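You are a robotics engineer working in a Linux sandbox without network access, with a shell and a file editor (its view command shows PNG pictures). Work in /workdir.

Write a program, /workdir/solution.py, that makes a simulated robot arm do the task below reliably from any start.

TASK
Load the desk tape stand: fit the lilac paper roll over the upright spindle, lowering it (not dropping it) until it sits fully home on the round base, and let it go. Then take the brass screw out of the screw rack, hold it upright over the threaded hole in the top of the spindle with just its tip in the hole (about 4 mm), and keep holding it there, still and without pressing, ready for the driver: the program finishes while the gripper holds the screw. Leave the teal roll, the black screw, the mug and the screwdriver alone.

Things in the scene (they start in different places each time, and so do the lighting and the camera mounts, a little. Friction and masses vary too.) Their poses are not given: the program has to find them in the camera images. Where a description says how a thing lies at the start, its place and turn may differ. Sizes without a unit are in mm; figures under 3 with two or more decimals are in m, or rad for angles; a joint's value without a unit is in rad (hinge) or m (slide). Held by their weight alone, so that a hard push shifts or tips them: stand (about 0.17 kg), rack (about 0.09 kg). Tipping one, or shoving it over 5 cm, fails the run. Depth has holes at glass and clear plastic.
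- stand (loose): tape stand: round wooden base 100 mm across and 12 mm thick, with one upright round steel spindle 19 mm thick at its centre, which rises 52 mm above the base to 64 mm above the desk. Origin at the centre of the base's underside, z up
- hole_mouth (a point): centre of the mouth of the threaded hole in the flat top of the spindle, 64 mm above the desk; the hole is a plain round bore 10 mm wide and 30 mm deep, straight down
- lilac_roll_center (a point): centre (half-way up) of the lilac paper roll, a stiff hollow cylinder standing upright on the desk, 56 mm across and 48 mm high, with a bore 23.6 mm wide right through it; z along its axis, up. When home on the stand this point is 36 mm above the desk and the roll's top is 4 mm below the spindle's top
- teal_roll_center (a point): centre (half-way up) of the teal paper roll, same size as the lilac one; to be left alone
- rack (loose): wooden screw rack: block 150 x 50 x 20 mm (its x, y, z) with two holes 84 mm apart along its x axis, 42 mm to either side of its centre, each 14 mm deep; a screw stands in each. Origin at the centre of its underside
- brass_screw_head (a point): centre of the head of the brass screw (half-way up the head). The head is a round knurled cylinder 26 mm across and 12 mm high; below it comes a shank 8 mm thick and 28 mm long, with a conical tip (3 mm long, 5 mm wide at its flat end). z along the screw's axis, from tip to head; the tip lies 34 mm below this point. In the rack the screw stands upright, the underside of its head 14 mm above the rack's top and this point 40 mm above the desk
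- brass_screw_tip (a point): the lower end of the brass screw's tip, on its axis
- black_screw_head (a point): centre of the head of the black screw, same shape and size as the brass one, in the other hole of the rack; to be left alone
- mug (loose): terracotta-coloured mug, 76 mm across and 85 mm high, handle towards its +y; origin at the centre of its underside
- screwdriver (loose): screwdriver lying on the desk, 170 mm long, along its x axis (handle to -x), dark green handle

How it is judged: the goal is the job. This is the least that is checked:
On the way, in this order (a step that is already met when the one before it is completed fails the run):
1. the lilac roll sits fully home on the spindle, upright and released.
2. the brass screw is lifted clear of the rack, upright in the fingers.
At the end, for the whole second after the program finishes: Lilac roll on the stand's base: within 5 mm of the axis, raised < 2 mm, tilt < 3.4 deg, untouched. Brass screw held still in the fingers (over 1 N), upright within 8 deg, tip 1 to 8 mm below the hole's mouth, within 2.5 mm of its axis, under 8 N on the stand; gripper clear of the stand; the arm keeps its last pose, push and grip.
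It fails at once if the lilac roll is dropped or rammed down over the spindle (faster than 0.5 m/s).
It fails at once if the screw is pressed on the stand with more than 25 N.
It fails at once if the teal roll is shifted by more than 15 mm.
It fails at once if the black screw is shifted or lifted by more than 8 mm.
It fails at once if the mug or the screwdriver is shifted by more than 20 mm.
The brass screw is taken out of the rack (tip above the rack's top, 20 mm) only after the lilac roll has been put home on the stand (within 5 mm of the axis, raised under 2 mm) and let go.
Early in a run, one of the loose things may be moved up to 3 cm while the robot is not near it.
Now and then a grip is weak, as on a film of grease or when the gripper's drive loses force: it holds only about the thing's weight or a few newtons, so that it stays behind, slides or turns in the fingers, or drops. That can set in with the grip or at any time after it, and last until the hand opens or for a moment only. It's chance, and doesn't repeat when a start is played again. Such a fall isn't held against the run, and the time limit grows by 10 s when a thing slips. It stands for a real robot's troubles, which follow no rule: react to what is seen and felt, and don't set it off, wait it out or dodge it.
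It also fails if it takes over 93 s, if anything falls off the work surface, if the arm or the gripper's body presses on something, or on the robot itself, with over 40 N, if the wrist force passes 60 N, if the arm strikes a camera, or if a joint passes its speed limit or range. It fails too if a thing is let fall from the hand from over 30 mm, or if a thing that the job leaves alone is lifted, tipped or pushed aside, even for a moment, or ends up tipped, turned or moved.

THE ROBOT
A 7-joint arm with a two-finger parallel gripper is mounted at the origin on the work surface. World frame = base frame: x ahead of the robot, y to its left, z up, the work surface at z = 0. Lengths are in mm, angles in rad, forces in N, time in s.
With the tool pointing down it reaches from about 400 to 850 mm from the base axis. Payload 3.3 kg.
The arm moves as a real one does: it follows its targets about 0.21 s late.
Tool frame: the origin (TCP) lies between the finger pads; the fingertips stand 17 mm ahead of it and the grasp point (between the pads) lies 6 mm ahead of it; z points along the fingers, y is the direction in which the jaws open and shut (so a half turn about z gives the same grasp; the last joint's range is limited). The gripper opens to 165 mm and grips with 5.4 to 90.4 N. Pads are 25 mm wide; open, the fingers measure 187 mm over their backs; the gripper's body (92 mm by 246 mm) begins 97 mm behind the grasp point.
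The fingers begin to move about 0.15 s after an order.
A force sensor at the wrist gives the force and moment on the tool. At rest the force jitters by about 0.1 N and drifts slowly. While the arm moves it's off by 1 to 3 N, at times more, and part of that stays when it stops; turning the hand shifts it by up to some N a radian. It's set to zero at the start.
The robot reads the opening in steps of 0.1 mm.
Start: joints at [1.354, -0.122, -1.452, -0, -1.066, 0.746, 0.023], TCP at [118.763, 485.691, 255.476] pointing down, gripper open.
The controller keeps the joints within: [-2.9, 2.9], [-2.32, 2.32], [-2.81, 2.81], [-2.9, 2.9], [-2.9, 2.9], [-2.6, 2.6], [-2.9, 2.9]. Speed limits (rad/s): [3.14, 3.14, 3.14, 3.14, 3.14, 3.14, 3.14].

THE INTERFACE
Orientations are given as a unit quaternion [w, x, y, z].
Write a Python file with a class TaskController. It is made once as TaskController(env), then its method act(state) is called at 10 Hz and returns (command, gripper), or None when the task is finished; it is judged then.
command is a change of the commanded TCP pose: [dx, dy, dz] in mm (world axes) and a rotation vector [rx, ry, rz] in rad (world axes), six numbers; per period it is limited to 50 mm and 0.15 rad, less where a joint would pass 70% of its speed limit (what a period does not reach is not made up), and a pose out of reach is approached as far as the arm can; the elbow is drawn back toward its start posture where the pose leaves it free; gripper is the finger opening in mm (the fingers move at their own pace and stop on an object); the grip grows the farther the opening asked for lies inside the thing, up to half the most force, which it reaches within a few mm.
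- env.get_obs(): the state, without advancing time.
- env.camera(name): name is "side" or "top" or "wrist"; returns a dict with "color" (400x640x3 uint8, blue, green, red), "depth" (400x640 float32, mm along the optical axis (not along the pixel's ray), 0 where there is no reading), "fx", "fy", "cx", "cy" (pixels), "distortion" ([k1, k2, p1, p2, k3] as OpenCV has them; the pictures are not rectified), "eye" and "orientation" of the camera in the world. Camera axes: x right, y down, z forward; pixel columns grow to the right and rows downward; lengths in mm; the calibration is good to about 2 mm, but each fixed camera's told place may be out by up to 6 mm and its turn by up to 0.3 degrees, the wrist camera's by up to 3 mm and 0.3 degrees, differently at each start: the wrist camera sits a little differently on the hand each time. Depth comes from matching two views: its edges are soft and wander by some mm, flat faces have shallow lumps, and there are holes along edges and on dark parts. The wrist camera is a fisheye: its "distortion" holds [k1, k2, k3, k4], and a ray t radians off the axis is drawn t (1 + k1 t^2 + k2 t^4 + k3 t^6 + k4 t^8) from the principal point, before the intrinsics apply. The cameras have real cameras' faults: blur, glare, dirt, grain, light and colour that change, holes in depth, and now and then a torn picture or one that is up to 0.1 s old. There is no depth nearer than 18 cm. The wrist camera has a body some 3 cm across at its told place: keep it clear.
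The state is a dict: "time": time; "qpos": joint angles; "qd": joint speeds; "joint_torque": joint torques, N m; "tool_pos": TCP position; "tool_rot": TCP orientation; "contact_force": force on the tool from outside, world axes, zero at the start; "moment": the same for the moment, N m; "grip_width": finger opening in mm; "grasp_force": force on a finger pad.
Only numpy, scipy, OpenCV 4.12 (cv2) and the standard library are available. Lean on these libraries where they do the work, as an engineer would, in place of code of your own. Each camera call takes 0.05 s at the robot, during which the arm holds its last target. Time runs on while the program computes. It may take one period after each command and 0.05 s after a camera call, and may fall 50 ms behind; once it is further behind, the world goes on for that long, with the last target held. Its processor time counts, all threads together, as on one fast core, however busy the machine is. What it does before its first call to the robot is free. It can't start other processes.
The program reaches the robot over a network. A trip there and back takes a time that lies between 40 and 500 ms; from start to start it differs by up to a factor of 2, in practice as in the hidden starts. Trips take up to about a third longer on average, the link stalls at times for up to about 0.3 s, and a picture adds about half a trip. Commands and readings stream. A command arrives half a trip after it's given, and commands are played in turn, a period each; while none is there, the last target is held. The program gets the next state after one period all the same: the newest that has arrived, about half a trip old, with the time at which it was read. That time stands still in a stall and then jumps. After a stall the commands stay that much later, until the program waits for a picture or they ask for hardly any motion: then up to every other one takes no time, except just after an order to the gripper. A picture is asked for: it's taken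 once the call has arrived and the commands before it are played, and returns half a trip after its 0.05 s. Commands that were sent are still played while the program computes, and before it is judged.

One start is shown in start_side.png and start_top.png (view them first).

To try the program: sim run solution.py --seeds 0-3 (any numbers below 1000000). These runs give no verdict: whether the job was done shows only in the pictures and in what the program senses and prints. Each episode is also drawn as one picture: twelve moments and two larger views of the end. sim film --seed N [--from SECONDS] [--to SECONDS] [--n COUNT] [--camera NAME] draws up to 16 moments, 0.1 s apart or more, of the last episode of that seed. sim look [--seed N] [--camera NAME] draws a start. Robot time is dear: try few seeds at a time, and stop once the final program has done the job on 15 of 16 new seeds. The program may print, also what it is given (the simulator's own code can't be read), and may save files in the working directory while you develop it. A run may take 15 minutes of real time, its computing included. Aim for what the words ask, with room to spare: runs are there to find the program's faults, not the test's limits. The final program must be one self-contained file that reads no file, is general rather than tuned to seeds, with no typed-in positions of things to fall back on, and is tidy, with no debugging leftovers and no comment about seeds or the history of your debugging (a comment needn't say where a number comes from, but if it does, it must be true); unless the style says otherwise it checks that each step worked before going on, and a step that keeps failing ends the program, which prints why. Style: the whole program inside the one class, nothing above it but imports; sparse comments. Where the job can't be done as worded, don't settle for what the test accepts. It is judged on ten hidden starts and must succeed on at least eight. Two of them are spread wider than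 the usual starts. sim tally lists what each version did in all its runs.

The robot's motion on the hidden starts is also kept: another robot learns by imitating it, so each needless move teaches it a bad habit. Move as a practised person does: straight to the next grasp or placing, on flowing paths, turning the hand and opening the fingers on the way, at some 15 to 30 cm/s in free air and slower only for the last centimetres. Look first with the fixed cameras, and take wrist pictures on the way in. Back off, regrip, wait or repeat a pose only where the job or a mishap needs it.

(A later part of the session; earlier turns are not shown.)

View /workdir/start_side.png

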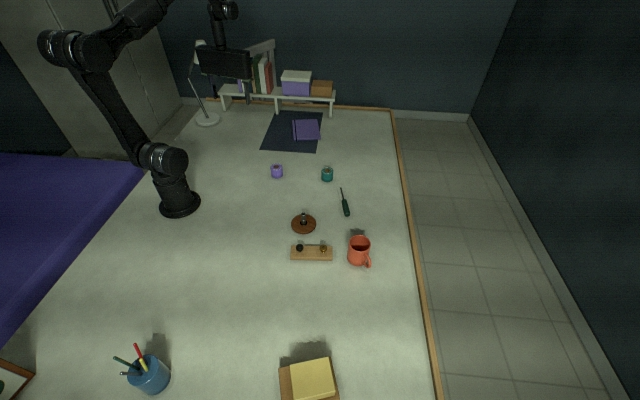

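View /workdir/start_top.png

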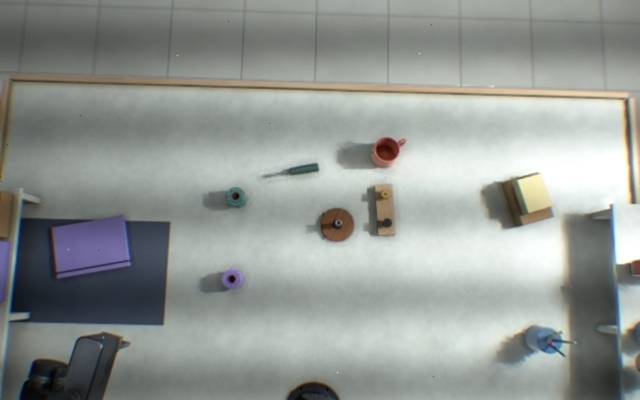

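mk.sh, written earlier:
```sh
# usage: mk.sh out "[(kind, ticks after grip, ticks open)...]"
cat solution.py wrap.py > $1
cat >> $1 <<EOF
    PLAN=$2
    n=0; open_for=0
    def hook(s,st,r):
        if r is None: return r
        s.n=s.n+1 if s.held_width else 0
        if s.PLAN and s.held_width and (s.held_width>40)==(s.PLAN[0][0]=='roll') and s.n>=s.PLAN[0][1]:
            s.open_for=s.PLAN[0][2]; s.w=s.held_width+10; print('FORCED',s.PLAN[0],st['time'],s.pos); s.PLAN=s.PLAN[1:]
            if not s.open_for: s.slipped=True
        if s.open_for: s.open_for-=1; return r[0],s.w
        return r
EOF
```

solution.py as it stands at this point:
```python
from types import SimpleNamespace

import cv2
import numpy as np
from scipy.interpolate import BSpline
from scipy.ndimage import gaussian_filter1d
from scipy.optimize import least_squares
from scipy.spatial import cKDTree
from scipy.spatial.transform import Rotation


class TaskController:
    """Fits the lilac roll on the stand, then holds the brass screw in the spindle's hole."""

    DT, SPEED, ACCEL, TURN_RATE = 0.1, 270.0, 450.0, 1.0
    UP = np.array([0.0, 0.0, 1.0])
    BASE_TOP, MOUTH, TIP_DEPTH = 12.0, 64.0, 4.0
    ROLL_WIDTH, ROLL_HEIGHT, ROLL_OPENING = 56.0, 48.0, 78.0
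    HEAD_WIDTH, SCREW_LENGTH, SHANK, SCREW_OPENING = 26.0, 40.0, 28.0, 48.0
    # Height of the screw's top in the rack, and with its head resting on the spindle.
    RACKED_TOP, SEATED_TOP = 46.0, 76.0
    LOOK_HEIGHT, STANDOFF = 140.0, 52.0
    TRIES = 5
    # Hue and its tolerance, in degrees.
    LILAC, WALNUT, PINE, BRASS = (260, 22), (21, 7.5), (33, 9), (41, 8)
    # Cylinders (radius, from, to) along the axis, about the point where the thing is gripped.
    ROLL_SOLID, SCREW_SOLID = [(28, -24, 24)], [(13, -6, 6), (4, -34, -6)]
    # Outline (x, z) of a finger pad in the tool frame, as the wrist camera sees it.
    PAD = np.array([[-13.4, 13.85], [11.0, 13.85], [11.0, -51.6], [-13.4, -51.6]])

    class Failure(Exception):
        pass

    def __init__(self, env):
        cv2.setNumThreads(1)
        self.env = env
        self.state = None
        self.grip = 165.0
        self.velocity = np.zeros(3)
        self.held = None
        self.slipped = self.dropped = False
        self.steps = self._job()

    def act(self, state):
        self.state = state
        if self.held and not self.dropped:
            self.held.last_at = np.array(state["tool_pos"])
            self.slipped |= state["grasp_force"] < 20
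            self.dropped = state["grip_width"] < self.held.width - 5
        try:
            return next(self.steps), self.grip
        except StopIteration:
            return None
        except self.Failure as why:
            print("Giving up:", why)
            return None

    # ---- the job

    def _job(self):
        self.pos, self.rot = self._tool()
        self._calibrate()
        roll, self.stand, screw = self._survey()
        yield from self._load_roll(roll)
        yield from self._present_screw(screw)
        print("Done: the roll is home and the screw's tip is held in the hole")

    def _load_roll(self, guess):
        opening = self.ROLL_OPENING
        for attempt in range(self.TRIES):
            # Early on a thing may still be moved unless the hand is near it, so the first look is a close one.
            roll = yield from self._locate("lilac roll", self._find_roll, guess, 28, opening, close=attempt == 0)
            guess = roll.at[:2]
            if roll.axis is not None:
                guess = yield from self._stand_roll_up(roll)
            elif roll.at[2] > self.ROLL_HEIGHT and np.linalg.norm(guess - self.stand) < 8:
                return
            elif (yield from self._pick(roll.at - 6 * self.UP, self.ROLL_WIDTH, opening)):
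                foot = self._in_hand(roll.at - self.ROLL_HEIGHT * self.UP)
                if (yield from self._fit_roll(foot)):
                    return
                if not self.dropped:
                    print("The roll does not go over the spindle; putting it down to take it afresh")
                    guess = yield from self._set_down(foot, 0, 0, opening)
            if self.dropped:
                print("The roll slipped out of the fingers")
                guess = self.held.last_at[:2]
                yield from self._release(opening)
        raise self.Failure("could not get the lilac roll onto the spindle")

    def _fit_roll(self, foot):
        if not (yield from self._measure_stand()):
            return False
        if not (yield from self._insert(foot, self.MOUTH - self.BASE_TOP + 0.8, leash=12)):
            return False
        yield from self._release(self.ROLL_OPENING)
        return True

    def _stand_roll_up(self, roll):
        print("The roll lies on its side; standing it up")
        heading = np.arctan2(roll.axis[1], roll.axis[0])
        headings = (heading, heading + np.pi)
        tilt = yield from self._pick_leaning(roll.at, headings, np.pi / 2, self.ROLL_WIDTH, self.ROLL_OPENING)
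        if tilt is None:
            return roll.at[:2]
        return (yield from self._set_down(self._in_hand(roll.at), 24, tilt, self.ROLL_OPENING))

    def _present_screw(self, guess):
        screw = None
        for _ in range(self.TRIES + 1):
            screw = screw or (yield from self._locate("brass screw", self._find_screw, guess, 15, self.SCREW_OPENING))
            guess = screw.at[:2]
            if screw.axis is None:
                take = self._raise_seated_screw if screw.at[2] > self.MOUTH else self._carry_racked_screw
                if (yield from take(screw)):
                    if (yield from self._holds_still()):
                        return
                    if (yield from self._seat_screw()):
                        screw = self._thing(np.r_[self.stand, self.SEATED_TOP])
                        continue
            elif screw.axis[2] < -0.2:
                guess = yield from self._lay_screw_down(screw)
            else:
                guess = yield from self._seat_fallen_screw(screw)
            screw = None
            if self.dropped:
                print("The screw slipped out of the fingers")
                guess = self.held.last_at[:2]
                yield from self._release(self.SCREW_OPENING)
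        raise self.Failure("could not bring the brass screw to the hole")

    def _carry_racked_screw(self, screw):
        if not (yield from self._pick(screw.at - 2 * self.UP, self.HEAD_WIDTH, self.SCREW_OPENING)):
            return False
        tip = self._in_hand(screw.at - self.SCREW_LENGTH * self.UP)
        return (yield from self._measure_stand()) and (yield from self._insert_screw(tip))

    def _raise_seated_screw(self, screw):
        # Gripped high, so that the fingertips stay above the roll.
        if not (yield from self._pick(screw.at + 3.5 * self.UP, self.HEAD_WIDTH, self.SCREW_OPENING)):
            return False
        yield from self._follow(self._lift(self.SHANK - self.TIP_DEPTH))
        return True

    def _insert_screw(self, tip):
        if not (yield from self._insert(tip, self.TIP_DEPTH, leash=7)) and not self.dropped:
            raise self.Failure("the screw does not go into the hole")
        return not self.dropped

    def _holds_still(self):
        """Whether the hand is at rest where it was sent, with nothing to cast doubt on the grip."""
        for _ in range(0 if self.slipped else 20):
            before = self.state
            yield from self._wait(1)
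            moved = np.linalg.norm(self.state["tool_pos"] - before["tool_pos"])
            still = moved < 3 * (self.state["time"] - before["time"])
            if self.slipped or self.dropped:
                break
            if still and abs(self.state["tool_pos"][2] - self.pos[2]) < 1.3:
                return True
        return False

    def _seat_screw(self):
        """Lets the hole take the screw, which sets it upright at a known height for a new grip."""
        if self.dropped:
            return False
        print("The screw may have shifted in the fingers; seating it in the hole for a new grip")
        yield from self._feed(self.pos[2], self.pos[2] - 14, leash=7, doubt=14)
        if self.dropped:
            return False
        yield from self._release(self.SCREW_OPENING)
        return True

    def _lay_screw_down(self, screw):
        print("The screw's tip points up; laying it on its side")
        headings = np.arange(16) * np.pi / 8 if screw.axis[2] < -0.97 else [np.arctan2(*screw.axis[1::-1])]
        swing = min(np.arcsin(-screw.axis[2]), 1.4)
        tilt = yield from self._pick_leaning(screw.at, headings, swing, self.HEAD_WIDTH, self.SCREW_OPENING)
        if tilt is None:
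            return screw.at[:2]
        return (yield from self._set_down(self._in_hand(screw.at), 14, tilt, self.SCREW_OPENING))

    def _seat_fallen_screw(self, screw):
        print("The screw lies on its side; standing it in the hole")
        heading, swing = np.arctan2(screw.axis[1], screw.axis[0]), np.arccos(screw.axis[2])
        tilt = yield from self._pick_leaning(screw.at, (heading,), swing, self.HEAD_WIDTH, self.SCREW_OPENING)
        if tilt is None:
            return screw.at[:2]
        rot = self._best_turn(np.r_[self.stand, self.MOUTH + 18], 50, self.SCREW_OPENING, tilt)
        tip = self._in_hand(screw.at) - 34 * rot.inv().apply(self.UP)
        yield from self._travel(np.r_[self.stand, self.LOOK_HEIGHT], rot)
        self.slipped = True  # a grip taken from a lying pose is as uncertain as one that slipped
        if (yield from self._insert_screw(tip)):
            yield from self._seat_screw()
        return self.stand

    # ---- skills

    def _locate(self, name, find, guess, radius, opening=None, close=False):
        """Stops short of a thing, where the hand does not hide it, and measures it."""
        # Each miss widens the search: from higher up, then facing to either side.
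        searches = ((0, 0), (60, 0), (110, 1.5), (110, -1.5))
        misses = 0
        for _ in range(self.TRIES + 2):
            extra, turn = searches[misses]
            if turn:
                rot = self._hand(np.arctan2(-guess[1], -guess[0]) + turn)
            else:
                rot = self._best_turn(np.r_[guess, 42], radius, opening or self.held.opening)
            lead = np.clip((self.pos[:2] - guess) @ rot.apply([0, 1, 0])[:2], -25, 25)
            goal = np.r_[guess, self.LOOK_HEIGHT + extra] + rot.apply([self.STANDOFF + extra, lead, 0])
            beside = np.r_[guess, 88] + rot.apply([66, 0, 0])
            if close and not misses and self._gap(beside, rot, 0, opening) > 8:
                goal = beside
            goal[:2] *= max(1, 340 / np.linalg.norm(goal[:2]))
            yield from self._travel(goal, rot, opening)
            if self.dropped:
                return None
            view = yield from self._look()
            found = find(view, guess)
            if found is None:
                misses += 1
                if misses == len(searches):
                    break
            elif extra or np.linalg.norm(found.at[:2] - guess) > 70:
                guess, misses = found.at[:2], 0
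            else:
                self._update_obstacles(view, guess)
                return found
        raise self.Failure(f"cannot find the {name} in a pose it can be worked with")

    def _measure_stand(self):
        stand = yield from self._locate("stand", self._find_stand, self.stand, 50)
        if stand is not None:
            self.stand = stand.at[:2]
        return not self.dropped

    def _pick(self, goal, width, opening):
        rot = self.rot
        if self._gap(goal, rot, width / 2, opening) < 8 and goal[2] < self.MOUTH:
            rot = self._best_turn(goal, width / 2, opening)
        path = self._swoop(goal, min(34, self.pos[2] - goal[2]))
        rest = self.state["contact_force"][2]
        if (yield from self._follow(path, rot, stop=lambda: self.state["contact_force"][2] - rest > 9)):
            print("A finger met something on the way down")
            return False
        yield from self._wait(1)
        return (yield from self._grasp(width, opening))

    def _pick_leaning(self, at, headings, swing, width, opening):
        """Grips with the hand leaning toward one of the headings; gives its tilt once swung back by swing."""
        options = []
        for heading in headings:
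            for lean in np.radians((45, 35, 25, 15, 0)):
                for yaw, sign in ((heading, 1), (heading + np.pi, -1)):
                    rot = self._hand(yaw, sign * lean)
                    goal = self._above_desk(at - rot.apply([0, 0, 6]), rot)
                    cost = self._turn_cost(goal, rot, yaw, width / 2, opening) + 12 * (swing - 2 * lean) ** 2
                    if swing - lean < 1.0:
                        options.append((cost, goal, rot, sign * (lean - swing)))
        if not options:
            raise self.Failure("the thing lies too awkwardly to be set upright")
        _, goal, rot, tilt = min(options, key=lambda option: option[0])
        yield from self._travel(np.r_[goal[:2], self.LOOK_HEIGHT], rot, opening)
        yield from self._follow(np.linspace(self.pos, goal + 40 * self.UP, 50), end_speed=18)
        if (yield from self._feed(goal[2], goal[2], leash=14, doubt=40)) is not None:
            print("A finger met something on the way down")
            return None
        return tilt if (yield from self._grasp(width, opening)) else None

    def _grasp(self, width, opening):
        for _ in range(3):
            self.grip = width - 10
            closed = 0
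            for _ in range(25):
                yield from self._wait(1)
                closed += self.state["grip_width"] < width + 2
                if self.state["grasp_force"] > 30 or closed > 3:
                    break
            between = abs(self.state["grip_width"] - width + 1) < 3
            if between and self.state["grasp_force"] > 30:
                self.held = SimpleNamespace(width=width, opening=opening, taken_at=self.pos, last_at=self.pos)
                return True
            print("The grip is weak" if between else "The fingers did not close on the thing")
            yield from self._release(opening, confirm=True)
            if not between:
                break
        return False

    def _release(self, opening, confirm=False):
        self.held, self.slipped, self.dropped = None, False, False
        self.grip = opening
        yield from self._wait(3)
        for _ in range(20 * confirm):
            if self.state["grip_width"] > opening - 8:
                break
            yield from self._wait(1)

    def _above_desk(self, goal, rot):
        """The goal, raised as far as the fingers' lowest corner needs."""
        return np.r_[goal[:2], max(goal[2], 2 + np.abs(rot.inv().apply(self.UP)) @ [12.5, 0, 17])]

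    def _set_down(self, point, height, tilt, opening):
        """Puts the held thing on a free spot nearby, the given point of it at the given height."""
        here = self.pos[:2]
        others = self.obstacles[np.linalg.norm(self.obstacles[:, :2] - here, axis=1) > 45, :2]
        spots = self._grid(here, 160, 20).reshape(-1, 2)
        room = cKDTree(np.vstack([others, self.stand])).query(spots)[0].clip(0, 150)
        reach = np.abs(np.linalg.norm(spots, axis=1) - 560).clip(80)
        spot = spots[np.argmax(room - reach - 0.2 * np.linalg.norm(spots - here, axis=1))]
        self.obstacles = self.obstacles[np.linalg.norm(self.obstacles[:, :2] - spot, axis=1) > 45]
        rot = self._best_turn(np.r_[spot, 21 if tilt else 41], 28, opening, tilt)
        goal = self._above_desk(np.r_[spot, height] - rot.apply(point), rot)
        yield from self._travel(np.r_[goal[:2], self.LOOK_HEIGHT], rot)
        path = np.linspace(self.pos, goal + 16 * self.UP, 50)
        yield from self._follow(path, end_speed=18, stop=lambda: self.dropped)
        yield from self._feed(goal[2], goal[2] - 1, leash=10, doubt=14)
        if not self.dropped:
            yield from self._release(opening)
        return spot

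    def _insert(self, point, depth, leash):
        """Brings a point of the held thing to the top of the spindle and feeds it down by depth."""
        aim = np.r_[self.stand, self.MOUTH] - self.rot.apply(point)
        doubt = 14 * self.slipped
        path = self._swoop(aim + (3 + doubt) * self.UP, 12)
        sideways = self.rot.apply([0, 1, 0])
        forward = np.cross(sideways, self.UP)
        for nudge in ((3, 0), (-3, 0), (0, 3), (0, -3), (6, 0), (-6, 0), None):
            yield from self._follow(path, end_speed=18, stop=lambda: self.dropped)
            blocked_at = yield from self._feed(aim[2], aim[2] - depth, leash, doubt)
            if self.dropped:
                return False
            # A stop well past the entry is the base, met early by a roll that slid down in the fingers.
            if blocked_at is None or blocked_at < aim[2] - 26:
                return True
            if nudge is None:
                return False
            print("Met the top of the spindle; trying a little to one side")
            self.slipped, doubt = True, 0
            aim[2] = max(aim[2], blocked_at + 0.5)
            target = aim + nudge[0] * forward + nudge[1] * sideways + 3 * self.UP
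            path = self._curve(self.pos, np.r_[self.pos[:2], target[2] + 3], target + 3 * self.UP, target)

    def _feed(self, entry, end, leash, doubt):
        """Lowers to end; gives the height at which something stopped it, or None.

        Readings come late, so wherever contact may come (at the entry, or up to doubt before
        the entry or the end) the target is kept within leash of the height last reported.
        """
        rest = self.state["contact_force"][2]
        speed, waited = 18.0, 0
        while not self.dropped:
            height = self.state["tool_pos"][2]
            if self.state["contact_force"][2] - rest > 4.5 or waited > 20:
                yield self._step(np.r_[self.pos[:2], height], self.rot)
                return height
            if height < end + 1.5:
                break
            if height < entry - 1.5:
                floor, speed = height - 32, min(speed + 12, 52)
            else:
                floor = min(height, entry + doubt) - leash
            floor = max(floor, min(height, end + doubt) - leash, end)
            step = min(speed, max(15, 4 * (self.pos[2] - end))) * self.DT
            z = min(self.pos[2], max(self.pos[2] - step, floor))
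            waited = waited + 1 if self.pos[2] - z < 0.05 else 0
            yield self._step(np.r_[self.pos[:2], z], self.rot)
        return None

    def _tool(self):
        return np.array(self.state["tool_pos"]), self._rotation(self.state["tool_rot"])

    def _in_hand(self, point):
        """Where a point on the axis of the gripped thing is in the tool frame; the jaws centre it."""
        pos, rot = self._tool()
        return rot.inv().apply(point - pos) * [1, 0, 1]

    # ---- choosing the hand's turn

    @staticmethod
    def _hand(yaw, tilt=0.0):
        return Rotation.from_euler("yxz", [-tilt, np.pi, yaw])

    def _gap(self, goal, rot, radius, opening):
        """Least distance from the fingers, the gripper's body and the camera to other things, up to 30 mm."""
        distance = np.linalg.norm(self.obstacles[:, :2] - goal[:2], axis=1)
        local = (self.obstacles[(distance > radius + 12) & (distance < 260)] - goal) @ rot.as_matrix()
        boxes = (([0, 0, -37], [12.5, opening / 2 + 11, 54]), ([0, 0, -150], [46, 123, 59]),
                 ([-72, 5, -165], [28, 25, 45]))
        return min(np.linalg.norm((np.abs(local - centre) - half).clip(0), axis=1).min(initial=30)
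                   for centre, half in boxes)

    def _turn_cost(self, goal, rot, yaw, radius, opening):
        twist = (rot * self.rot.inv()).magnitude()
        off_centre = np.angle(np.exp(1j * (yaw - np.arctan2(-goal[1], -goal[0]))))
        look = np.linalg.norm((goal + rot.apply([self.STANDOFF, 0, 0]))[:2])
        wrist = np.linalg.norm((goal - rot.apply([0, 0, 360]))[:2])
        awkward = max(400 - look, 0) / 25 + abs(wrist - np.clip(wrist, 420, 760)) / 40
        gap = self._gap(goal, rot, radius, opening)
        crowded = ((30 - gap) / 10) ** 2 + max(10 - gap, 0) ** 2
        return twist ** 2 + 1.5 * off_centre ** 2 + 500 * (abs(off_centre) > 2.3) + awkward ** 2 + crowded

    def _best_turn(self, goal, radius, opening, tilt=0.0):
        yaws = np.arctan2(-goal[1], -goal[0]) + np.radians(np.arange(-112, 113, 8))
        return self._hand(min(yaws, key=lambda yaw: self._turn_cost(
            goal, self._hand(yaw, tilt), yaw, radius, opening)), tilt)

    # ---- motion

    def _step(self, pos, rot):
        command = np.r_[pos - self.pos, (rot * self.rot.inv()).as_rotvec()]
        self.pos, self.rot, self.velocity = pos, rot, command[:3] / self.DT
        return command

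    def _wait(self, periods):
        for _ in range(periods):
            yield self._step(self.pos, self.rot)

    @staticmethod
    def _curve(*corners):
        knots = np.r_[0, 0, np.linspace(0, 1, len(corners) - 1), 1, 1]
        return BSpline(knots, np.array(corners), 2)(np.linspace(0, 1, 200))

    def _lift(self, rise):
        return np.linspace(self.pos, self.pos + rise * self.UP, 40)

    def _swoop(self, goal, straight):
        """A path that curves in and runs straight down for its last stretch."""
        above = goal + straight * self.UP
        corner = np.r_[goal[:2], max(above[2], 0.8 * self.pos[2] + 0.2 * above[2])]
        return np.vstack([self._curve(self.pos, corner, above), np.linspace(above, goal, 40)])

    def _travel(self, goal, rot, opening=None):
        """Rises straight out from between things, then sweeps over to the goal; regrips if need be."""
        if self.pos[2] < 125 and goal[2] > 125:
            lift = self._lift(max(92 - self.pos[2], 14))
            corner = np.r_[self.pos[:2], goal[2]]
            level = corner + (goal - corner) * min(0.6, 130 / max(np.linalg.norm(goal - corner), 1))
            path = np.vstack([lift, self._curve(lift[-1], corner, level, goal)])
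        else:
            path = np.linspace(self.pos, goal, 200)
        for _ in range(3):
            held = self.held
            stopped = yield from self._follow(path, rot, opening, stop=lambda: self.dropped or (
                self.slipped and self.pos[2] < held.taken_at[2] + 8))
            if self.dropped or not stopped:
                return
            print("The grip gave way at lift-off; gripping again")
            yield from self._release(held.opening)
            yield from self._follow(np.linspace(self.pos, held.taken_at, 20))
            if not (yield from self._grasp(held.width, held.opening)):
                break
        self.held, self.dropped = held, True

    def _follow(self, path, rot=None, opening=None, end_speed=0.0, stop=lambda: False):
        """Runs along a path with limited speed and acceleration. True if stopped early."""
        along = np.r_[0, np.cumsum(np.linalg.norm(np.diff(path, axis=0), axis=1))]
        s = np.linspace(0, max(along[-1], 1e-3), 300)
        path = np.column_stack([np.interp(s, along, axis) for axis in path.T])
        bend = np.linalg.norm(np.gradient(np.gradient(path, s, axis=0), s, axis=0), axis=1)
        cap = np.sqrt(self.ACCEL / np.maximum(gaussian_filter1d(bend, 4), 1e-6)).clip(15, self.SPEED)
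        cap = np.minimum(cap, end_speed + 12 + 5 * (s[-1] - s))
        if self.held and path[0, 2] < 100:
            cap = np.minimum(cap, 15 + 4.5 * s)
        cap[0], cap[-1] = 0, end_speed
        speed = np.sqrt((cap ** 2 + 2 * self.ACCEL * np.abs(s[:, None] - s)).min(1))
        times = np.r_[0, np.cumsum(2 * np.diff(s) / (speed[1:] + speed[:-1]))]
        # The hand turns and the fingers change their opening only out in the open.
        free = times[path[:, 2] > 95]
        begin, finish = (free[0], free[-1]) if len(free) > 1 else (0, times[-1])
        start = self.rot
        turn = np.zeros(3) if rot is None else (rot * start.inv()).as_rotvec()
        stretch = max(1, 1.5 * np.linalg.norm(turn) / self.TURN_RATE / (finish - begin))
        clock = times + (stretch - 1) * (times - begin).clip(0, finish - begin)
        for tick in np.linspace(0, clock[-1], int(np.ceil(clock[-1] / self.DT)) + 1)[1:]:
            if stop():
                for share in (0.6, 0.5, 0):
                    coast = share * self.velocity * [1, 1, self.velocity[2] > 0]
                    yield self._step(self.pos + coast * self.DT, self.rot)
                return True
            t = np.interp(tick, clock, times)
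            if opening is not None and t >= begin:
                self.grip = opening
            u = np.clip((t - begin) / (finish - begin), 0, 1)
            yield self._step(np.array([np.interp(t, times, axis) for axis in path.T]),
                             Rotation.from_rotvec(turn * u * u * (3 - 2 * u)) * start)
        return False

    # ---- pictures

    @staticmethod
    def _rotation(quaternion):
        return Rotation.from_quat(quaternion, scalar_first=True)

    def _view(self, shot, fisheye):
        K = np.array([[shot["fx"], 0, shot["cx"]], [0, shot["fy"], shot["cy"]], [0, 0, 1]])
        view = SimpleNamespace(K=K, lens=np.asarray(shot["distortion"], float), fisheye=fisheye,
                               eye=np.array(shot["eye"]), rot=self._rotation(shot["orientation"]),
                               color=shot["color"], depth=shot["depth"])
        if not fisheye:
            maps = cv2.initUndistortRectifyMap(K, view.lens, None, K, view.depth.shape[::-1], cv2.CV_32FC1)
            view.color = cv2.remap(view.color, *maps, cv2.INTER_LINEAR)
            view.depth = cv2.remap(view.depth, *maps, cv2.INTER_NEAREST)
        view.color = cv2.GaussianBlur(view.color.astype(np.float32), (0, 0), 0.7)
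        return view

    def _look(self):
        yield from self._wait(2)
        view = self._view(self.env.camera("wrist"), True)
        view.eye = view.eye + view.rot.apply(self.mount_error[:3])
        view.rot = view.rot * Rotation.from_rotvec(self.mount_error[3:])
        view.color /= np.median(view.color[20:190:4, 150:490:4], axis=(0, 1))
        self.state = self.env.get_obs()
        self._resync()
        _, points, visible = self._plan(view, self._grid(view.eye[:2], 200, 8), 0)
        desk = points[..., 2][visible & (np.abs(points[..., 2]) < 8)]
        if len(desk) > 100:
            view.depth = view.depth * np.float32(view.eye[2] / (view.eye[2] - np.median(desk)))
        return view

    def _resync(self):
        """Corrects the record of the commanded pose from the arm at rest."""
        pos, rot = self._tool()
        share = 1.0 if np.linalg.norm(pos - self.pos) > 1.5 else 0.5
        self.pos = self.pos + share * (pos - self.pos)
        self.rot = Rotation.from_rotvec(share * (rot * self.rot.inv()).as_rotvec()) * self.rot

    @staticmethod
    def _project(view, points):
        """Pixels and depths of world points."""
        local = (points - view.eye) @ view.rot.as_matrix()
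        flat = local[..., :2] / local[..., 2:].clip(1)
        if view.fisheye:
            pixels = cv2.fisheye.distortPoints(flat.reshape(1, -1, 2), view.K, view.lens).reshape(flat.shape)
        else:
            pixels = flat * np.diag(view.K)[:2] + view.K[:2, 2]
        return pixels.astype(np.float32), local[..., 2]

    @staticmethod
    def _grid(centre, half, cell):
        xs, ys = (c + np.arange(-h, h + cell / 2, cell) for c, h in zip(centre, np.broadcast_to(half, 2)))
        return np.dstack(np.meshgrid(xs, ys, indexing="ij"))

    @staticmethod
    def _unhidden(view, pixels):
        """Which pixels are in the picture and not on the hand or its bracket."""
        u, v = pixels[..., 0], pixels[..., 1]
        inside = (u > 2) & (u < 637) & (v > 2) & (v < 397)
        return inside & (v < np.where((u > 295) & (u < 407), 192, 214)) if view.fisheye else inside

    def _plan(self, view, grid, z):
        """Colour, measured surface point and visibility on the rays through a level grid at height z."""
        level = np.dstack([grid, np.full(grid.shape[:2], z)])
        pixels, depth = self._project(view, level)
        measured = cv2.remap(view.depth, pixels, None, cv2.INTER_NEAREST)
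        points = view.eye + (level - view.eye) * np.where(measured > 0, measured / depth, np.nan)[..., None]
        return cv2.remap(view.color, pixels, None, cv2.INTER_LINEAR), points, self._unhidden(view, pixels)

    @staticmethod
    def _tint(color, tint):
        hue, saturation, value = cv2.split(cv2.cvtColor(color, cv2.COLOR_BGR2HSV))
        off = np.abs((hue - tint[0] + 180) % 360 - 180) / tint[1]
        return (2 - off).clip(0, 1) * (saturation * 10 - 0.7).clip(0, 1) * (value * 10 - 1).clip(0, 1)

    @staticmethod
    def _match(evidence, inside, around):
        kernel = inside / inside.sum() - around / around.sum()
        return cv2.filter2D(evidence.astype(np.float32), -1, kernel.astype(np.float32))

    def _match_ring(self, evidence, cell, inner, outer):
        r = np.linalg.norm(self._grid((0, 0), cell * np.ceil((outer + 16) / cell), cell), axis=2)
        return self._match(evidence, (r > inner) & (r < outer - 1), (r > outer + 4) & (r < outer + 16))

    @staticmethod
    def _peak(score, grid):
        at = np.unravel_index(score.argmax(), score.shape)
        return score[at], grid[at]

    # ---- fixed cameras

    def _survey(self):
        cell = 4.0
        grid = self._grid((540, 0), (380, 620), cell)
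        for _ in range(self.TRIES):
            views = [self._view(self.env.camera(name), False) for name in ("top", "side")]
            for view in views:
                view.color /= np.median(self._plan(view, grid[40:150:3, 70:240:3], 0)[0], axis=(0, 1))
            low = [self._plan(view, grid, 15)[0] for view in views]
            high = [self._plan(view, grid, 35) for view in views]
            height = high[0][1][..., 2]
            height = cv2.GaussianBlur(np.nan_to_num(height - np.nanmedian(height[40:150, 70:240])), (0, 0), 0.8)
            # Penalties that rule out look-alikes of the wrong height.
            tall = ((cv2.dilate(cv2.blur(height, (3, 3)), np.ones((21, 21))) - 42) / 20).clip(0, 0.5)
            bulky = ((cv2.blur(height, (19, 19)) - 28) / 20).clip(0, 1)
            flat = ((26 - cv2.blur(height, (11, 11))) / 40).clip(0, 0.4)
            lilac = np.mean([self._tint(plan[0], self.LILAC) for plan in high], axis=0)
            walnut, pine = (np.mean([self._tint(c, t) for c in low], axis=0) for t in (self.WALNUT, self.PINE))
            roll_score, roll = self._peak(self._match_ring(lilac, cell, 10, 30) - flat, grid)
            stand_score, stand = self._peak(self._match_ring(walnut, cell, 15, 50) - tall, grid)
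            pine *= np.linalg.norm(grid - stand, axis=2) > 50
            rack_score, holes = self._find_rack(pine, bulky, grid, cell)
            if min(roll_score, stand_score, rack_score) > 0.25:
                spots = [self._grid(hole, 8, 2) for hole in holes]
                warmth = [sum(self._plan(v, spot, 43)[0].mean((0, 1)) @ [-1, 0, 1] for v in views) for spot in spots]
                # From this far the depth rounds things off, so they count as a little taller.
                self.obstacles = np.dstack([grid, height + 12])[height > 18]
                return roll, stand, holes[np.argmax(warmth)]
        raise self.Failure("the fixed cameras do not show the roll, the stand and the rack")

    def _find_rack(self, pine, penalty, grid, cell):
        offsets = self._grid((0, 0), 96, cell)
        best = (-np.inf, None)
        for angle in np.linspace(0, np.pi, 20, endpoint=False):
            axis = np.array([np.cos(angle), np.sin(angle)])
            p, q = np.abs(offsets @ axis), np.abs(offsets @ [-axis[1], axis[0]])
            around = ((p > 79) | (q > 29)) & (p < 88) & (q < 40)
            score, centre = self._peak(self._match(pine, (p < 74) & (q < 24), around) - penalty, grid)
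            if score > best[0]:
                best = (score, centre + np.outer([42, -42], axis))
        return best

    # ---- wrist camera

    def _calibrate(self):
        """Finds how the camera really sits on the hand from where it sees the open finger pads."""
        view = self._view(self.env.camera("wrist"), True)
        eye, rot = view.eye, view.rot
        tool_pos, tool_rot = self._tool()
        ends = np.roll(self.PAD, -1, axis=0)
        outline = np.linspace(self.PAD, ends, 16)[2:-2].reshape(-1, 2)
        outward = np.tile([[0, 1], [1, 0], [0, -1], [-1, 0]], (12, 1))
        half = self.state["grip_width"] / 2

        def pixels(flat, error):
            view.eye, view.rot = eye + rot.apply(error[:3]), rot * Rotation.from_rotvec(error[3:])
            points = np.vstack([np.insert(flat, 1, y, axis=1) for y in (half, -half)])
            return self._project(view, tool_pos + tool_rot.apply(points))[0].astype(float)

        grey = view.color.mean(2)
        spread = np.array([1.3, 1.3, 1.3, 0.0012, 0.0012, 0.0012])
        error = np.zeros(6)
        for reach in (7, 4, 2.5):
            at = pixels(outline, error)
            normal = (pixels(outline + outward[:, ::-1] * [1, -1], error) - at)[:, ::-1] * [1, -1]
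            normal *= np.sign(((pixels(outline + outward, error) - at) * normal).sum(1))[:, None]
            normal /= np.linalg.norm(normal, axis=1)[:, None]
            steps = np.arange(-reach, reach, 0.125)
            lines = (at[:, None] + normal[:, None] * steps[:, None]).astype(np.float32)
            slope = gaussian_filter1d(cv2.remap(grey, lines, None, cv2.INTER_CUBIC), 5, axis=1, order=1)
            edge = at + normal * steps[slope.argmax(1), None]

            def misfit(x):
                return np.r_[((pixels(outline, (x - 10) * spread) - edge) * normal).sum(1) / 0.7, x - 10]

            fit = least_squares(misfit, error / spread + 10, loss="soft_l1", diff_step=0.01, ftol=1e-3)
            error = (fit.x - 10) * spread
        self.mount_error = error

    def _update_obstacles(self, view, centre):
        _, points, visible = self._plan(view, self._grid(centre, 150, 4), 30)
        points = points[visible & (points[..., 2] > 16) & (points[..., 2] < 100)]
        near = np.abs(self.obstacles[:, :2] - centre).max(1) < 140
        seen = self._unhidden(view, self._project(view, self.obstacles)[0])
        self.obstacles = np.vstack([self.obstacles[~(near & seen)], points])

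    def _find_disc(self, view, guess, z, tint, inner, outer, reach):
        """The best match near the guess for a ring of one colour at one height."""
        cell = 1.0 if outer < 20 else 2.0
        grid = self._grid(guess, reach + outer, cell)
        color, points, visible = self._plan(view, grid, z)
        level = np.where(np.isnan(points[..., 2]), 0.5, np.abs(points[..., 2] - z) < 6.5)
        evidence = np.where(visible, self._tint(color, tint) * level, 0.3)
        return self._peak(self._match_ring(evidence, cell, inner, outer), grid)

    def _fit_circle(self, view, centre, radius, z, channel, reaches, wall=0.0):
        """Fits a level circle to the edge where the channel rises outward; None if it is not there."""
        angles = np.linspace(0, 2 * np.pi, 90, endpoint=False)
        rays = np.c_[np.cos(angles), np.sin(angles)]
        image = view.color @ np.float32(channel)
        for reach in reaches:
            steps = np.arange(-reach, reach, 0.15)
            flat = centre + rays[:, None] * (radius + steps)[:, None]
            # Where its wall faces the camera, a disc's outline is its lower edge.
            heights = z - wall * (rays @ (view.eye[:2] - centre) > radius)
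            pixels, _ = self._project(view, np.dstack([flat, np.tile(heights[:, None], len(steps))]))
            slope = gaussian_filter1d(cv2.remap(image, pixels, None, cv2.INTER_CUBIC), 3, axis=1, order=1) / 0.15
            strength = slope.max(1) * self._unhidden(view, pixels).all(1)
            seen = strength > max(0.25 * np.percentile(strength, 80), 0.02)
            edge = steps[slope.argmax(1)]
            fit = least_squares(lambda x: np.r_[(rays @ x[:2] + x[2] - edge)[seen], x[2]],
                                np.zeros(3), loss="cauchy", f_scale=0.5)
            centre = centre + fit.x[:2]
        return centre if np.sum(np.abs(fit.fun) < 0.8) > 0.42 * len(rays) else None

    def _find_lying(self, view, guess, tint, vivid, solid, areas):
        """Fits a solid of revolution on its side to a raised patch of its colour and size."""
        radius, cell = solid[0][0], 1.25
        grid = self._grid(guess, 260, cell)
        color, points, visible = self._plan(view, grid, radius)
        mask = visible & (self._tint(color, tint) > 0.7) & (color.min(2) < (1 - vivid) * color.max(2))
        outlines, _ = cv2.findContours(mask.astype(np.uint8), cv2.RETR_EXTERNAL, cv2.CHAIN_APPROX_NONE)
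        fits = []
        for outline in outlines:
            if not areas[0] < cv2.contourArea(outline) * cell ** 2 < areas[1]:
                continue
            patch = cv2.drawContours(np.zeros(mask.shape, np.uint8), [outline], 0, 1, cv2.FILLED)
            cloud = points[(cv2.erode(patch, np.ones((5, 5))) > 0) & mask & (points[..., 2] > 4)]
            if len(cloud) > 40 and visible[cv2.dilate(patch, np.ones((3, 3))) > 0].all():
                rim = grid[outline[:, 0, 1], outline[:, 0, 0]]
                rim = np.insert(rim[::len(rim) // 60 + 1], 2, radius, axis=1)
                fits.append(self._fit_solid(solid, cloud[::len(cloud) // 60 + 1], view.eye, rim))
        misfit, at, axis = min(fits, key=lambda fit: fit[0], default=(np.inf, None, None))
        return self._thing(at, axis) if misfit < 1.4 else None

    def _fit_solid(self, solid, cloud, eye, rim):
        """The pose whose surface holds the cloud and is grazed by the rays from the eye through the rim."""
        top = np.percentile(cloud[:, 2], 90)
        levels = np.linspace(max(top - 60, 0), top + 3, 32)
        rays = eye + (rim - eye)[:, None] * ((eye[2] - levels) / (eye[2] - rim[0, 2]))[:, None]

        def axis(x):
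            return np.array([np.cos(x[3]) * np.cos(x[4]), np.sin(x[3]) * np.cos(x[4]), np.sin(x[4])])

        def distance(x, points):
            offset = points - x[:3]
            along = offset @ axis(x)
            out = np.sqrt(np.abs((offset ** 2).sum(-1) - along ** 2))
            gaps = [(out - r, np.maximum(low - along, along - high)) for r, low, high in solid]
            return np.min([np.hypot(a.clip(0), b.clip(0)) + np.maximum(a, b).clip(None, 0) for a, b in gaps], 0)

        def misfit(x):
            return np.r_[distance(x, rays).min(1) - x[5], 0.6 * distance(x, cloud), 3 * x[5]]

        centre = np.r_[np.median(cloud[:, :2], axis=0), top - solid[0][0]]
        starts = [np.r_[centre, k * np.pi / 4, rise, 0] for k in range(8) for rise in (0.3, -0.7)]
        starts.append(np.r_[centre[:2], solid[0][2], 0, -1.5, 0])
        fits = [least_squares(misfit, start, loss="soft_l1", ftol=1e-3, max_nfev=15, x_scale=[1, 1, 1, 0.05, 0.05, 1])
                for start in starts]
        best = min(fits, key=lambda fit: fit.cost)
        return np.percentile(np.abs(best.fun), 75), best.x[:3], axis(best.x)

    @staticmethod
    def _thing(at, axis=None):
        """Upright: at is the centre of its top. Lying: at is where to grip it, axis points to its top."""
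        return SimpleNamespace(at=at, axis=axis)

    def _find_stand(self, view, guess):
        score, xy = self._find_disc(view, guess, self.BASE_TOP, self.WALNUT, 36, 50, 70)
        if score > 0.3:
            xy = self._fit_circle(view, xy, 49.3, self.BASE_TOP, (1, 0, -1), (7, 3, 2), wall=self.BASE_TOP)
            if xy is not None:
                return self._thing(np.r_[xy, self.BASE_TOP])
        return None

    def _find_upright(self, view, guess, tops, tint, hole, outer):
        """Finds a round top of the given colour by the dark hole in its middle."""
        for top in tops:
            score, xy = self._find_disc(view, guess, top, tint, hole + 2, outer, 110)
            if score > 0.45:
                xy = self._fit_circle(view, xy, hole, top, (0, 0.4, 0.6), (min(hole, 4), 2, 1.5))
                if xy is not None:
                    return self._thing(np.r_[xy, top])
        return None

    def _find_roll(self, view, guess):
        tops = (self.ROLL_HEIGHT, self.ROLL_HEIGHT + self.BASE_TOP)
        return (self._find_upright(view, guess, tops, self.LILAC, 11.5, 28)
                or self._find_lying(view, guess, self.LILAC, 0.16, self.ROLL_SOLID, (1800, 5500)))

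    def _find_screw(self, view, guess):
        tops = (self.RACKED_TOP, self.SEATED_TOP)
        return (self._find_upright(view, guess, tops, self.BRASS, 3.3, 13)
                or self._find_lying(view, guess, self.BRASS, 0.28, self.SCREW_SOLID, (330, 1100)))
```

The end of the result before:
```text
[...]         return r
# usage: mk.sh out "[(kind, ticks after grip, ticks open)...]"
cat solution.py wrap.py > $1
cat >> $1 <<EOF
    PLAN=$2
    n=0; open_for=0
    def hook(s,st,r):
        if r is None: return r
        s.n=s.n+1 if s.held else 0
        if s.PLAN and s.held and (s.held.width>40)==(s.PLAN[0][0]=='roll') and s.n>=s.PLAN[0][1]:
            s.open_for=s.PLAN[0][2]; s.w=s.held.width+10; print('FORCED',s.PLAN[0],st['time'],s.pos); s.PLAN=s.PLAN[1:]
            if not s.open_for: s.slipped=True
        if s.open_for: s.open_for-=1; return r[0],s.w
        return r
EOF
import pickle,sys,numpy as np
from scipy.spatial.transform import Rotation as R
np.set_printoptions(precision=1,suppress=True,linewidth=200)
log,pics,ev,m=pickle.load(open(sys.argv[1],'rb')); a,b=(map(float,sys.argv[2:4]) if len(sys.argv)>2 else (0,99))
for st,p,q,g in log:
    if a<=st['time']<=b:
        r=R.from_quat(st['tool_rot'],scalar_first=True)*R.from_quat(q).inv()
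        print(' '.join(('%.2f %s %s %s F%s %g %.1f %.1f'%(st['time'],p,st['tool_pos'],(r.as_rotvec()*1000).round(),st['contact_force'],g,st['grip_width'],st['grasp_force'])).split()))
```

```bash
cd /workdir && cp solution.py old/sol_before_feed.py && python - <<'EOF'
s=open('solution.py').read()
def rep(a,b):
    global s
    assert s.count(a)==1,a
    s=s.replace(a,b)
rep("np.linalg.norm(guess - self.stand) < 8:\n                return","np.linalg.norm(guess - self.stand) < 20:\n                self.stand = guess\n                return")
rep("self.BASE_TOP + 0.8, leash=12)","self.BASE_TOP + 0.8, leash=9)")
rep("""        rot = self._best_turn(np.r_[self.stand, self.MOUTH + 18], 50, self.SCREW_OPENING, tilt)
        tip = self._in_hand(screw.at) - 34 * rot.inv().apply(self.UP)
""","""        head = self._in_hand(screw.at)
        if not (yield from self._measure_stand()):
            return screw.at[:2]
        rot = self._best_turn(np.r_[self.stand, self.MOUTH + 18], 50, self.SCREW_OPENING, tilt)
        tip = head - 34 * rot.inv().apply(self.UP)
""")
rep("""            if nudge is None:
                return False
            print("Met the top of the spindle; trying a little to one side")
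            self.slipped, doubt = True, 0
            aim[2] = max(aim[2], blocked_at + 0.5)
            target = aim + nudge[0] * forward + nudge[1] * sideways + 3 * self.UP
            path = self._curve(self.pos, np.r_[self.pos[:2], target[2] + 3], target + 3 * self.UP, target)
""","""            yield from self._follow(self._lift(5))
            yield from self._arrive()
            if nudge is None:
                return False
            print("Met the top of the spindle; trying a little to one side")
            if not self.slipped or doubt:
                aim[2] = max(aim[2], blocked_at + 0.5)
            self.slipped, doubt = True, 0
            path = self._swoop(aim + nudge[0] * forward + nudge[1] * sideways + 3 * self.UP, 1)
""")
rep("""        while not self.dropped:
            height = self.state["tool_pos"][2]
            if self.state["contact_force"][2] - rest > 4.5 or waited > 20:
                yield self._step(np.r_[self.pos[:2], height], self.rot)
                return height
            if height < end + 1.5:
                break
            if height < entry - 1.5:
                floor, speed = height - 32, min(speed + 12, 52)
            else:
                floor = min(height, entry + doubt) - leash
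            floor = max(floor, min(height, end + doubt) - leash, end)
            step = min(speed, max(15, 4 * (self.pos[2] - end))) * self.DT
            z = min(self.pos[2], max(self.pos[2] - step, floor))
            waited = waited + 1 if self.pos[2] - z < 0.05 else 0
            yield self._step(np.r_[self.pos[:2], z], self.rot)
        return None
""","""        while True:
            height = self.state["tool_pos"][2]
            if self.dropped or self.state["contact_force"][2] - rest > 4.5 or waited > 20:
                yield self._step(np.r_[self.pos[:2], height], self.rot)
                return height
            if height < end + 1.5:
                return None
            if height < entry - 1.5 and not self.slipped:
                floor, speed = height - 24, min(speed + 12, 42)
            else:
                floor = min(height, entry + doubt) - leash
            floor = max(floor, min(height, end + doubt) - leash, end)
            z = max(self.pos[2] - min(speed, max(15, 4 * (self.pos[2] - end))) * self.DT, floor)
            waited = waited + 1 if self.pos[2] - z < 0.05 else 0
            yield self._step(np.r_[self.pos[:2], z], self.rot)
""")
rep("""    @staticmethod
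    def _curve(""","""    def _arrive(self):
        \"\"\"Waits until the readings have caught up with the commanded height.\"\"\"
        for _ in range(20):
            if abs(self.state["tool_pos"][2] - self.pos[2]) < 1.5:
                break
            yield from self._wait(1)

    @staticmethod
    def _curve(""")
open('solution.py','w').write(s)
EOF
grep -n "_feed\|_arrive" solution.py; cat miss.py | tail -5; ls
```

```text
169:        yield from self._feed(self.pos[2], self.pos[2] - 14, leash=7, doubt=14)
270:        if (yield from self._feed(goal[2], goal[2], leash=14, doubt=40)) is not None:
321:        yield from self._feed(goal[2], goal[2] - 1, leash=10, doubt=14)
335:            blocked_at = yield from self._feed(aim[2], aim[2] - depth, leash, doubt)
342:            yield from self._arrive()
351:    def _feed(self, entry, end, leash, doubt):
424:    def _arrive(self):
            s.open_for=s.PLAN[0][2]; s.w=s.held.width+10; print('FORCED',s.PLAN[0],st['time'],s.pos); s.PLAN=s.PLAN[1:]
            if not s.open_for: s.slipped=True
        if s.open_for: s.open_for-=1; return r[0],s.w
        return r
    def _in_hand(s,p): return Base._in_hand(s,p)+[4,0,0]
an.py
an2.py
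an3.py
an4.py
an5.py
an6.py
an7.py
an8.py
cal.py
coarse.py
data
dev.py
drop.py
exp.py
fk.py
fk2.py
grab.py
lg.py
lie.py
lie_tail.py
log0.txt
log1.txt
miss.py
mk.sh
mv.py
off.py
old
pics
pv.py
pw.py
pz.py
solution.py
start_side.png
start_top.png
v.py
v2.py
v3.py
v4.py
v5.py
wrap.py
```

```bash
cd /workdir && python - <<'EOF'
s=open('solution.py').read()
a="""            if not self.slipped or doubt:
                aim[2] = max(aim[2], blocked_at + 0.5)
"""
assert a in s
s=s.replace(a,"            aim[2] = max(aim[2], blocked_at + 0.5)\n")
open('solution.py','w').write(s)
EOF
sh mk.sh miss.py "[]"; echo "    def _in_hand(s,p): return Base._in_hand(s,p)+[4,0,0]" >> miss.py; sim run miss.py --seeds 3
```

```text
seed 3: ran (46.96 s, 0.24 s of it while the program computed)
  peaks (forces smoothed over 0.04 s; joint_speed as a share of its limit): {'wrist_N': 23.77, 'joint_speed': 0.31}
  printed:
    5.6 _find_roll [404. 276.] (array([404.74, 278.23,  48.  ]), None) sc 0.93 bias [0. 0. 0.]
    11.3 _find_stand [556.  72.] (array([553.92,  80.12,  12.  ]), None) sc 0.90 bias [ 0.  0. -0.]
    Met the top of the spindle; trying a little to one side
    Met the top of the spindle; trying a little to one side
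    26.7 _find_screw [ 493.7 -122.3] (array([ 496.54, -126.19,   46.  ]), None) sc 0.98 bias [-0.  -0.1  0.1]
    32.2 _find_stand [553.92  80.12] (array([555.11,  80.3 ,  12.  ]), None) sc 0.85 bias [ 0.  -0.2 -0.1]
    Met the top of the spindle; trying a little to one side
    Met the top of the spindle; trying a little to one side
    The screw may have shifted in the fingers; seating it in the hole for a new grip
    Done: the roll is home and the screw's tip is held in the hole
    /workdir/data/run_20935180268.pkl end F [ 0.18  0.13 -1.59] err [ 0.15  0.12 -0.29] 24.966 45.2
seed 3 drawn, picture: /workdir/pics/film_40_3.png
1 run
```

```bash
cd /workdir && cat solution.py wrap.py > drop.py && cat >> drop.py <<'EOF'
    done=0; open_for=0
    def hook(s,st,r):
        if r is None: return r
        if s.done==0 and s.held and s.held.width>40 and np.linalg.norm(s.pos[:2]-s.stand)<10 and s.pos[2]<92:
            s.done=1; s.open_for=2; s.w=66; print('FORCED roll',st['time'],s.pos)
        if s.done==1 and s.held and s.held.width<40 and s.pos[2]>70:
            s.done=2; s.open_for=3; s.w=36; print('FORCED screw',st['time'],s.pos)
        if s.open_for: s.open_for-=1; return r[0],s.w
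        return r
EOF
sim run drop.py --seeds 13
```

```text
seed 13: ran (36.03 s, 0.22 s of it while the program computed)
  peaks (forces smoothed over 0.04 s; joint_speed as a share of its limit): {'wrist_N': 6.79, 'joint_speed': 0.19}
  printed:
    5.1 _find_roll [496. 180.] (array([493.06, 176.06,  48.  ]), None) sc 0.88 bias [0. 0. 0.]
    The grip gave way at lift-off; gripping again
    12.0 _find_stand [704. 104.] (array([720.38,  82.83,  12.  ]), None) sc 0.93 bias [-0.  0. -0.]
    FORCED roll 14.125 [720.46  82.86  88.62]
    The roll slipped out of the fingers
    17.4 _find_roll [720.74  82.6 ] (array([717.9 ,  81.19,  60.  ]), None) sc 0.87 bias [ 0.2 -0.7 -0.1]
    20.2 _find_screw [ 516.06 -223.02] (array([ 514.04, -231.22,   46.  ]), None) sc 0.99 bias [ 0.1  0.4 -0. ]
    FORCED screw 22.9333 [ 514.04 -231.22   77.62]
    The screw slipped out of the fingers
    26.6 _find_screw [ 517.93 -224.89] (array([ 512.49, -231.21,   46.  ]), None) sc 0.99 bias [ 0.   0.1 -0. ]
    32.2 _find_stand [717.9   81.19] (array([720.24,  82.53,  12.  ]), None) sc 0.80 bias [-0.2 -0.3  0. ]
    Done: the roll is home and the screw's tip is held in the hole
    /workdir/data/run_21049984554.pkl end F [ 0.94  0.9  -0.  ] err [-0.23  0.01  0.19] 24.966 45.2
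seed 13 drawn, picture: /workdir/pics/film_41_13.png
1 run
```

```bash
cd /workdir && cat solution.py wrap.py > drop.py && cat >> drop.py <<'EOF'
    done=1; open_for=0
    def hook(s,st,r):
        if r is None: return r
        if s.done==1 and s.held and s.held.width<40 and np.linalg.norm(s.pos[:2]-s.held.taken_at[:2])>45:
            s.done=2; s.open_for=3; s.w=36; print('FORCED screw',st['time'],s.pos)
        if s.open_for: s.open_for-=1; return r[0],s.w
        return r
EOF
sim run drop.py --seeds 12-13
```

```text
seed 12: ran (59.61 s, 0.92 s of it while the program computed)
  peaks (forces smoothed over 0.04 s; joint_speed as a share of its limit): {'wrist_N': 6.38, 'joint_speed': 0.5}
  printed:
    4.4 _find_roll [480. 380.] (array([481.77, 379.55,  48.  ]), None) sc 0.94 bias [0. 0. 0.]
    9.9 _find_stand [548.  56.] (array([552.21,  54.98,  12.  ]), None) sc 0.91 bias [ 0.2  0.  -0.1]
    16.7 _find_screw [ 459.94 -167.02] (array([ 460.77, -171.72,   46.  ]), None) sc 0.97 bias [ 0.2 -0.  -0.1]
    FORCED screw 19.8667 [ 472.87 -122.61  139.75]
    The screw slipped out of the fingers
    23.1 _find_screw [492.09 -44.03] (array([479.03, -51.68,   6.  ]), array([-0.02, -0.02, -1.  ])) sc 0.15 bias [ 0.2 -0.2 -0. ]
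    The screw's tip points up; laying it on its side
    37.7 _find_screw [582.21 -92.99] (array([576.78, -96.18,  13.28]), array([0.79, 0.47, 0.39])) sc 0.15 bias [-0.5  0.4  0.2]
    The screw lies on its side; standing it in the hole
    46.0 _find_stand [552.21  54.98] (array([552.91,  54.78,  12.  ]), None) sc 0.79 bias [ 0.1 -0.2 -0.1]
    The screw may have shifted in the fingers; seating it in the hole for a new grip
    54.5 _find_screw [552.91  54.78] (array([552.59,  52.8 ,  76.  ]), None) sc 0.89 bias [-0.6 -0.  -0.1]
    Done: the roll is home and the screw's tip is held in the hole
    /workdir/data/run_21245130900.pkl end F [ 0.19 -0.47 -3.41] err [ 0.74 -0.2  -0.26] 24.966 45.2
seed 13: ran (63.65 s, 0.81 s of it while the program computed)
  peaks (forces smoothed over 0.04 s; joint_speed as a share of its limit): {'wrist_N': 4.1, 'joint_speed': 0.42}
  printed:
    5.1 _find_roll [496. 180.] (array([493.08, 176.07,  48.  ]), None) sc 0.88 bias [0. 0. 0.]
    10.3 _find_stand [704. 104.] (array([720.29,  82.73,  12.  ]), None) sc 0.93 bias [-0.  -0.1  0. ]
    17.8 _find_screw [ 516.06 -223.02] (array([ 514.02, -231.24,   46.  ]), None) sc 0.98 bias [ 0.2  0.  -0. ]
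    FORCED screw 21.1083 [ 538.19 -183.53  139.58]
    The screw slipped out of the fingers
    25.1 _find_screw [ 573.22 -114.47] (array([ 565.21, -120.62,    5.35]), array([-0.01,  0.04, -1.  ])) sc 0.15 bias [ 0.2  0.1 -0. ]
    The screw's tip points up; laying it on its side
    40.2 _find_screw [502.78 -38.18] (array([511.02, -36.78,  12.97]), array([-0.89, -0.31,  0.33])) sc 0.15 bias [0. 0. 0.]
    The screw lies on its side; standing it in the hole
    48.8 _find_stand [720.29  82.73] (array([721.4 ,  83.24,  12.  ]), None) sc 0.82 bias [0. 0. 0.]
    The screw may have shifted in the fingers; seating it in the hole for a new grip
    58.5 _find_screw [721.4   83.24] (array([720.31,  82.49,  76.  ]), None) sc 0.99 bias [ 0.  -0.2 -0.2]
    Done: the roll is home and the screw's tip is held in the hole
    /workdir/data/run_21255075650.pkl end F [ 0.04 -0.68 -1.33] err [ 0.31 -0.56 -0.52] 24.966 45.2
seed 12 drawn, picture: /workdir/pics/film_43_12.png
seed 13 drawn, picture: /workdir/pics/film_43_13.png
2 run
```

View /workdir/pics/film_43_13.png

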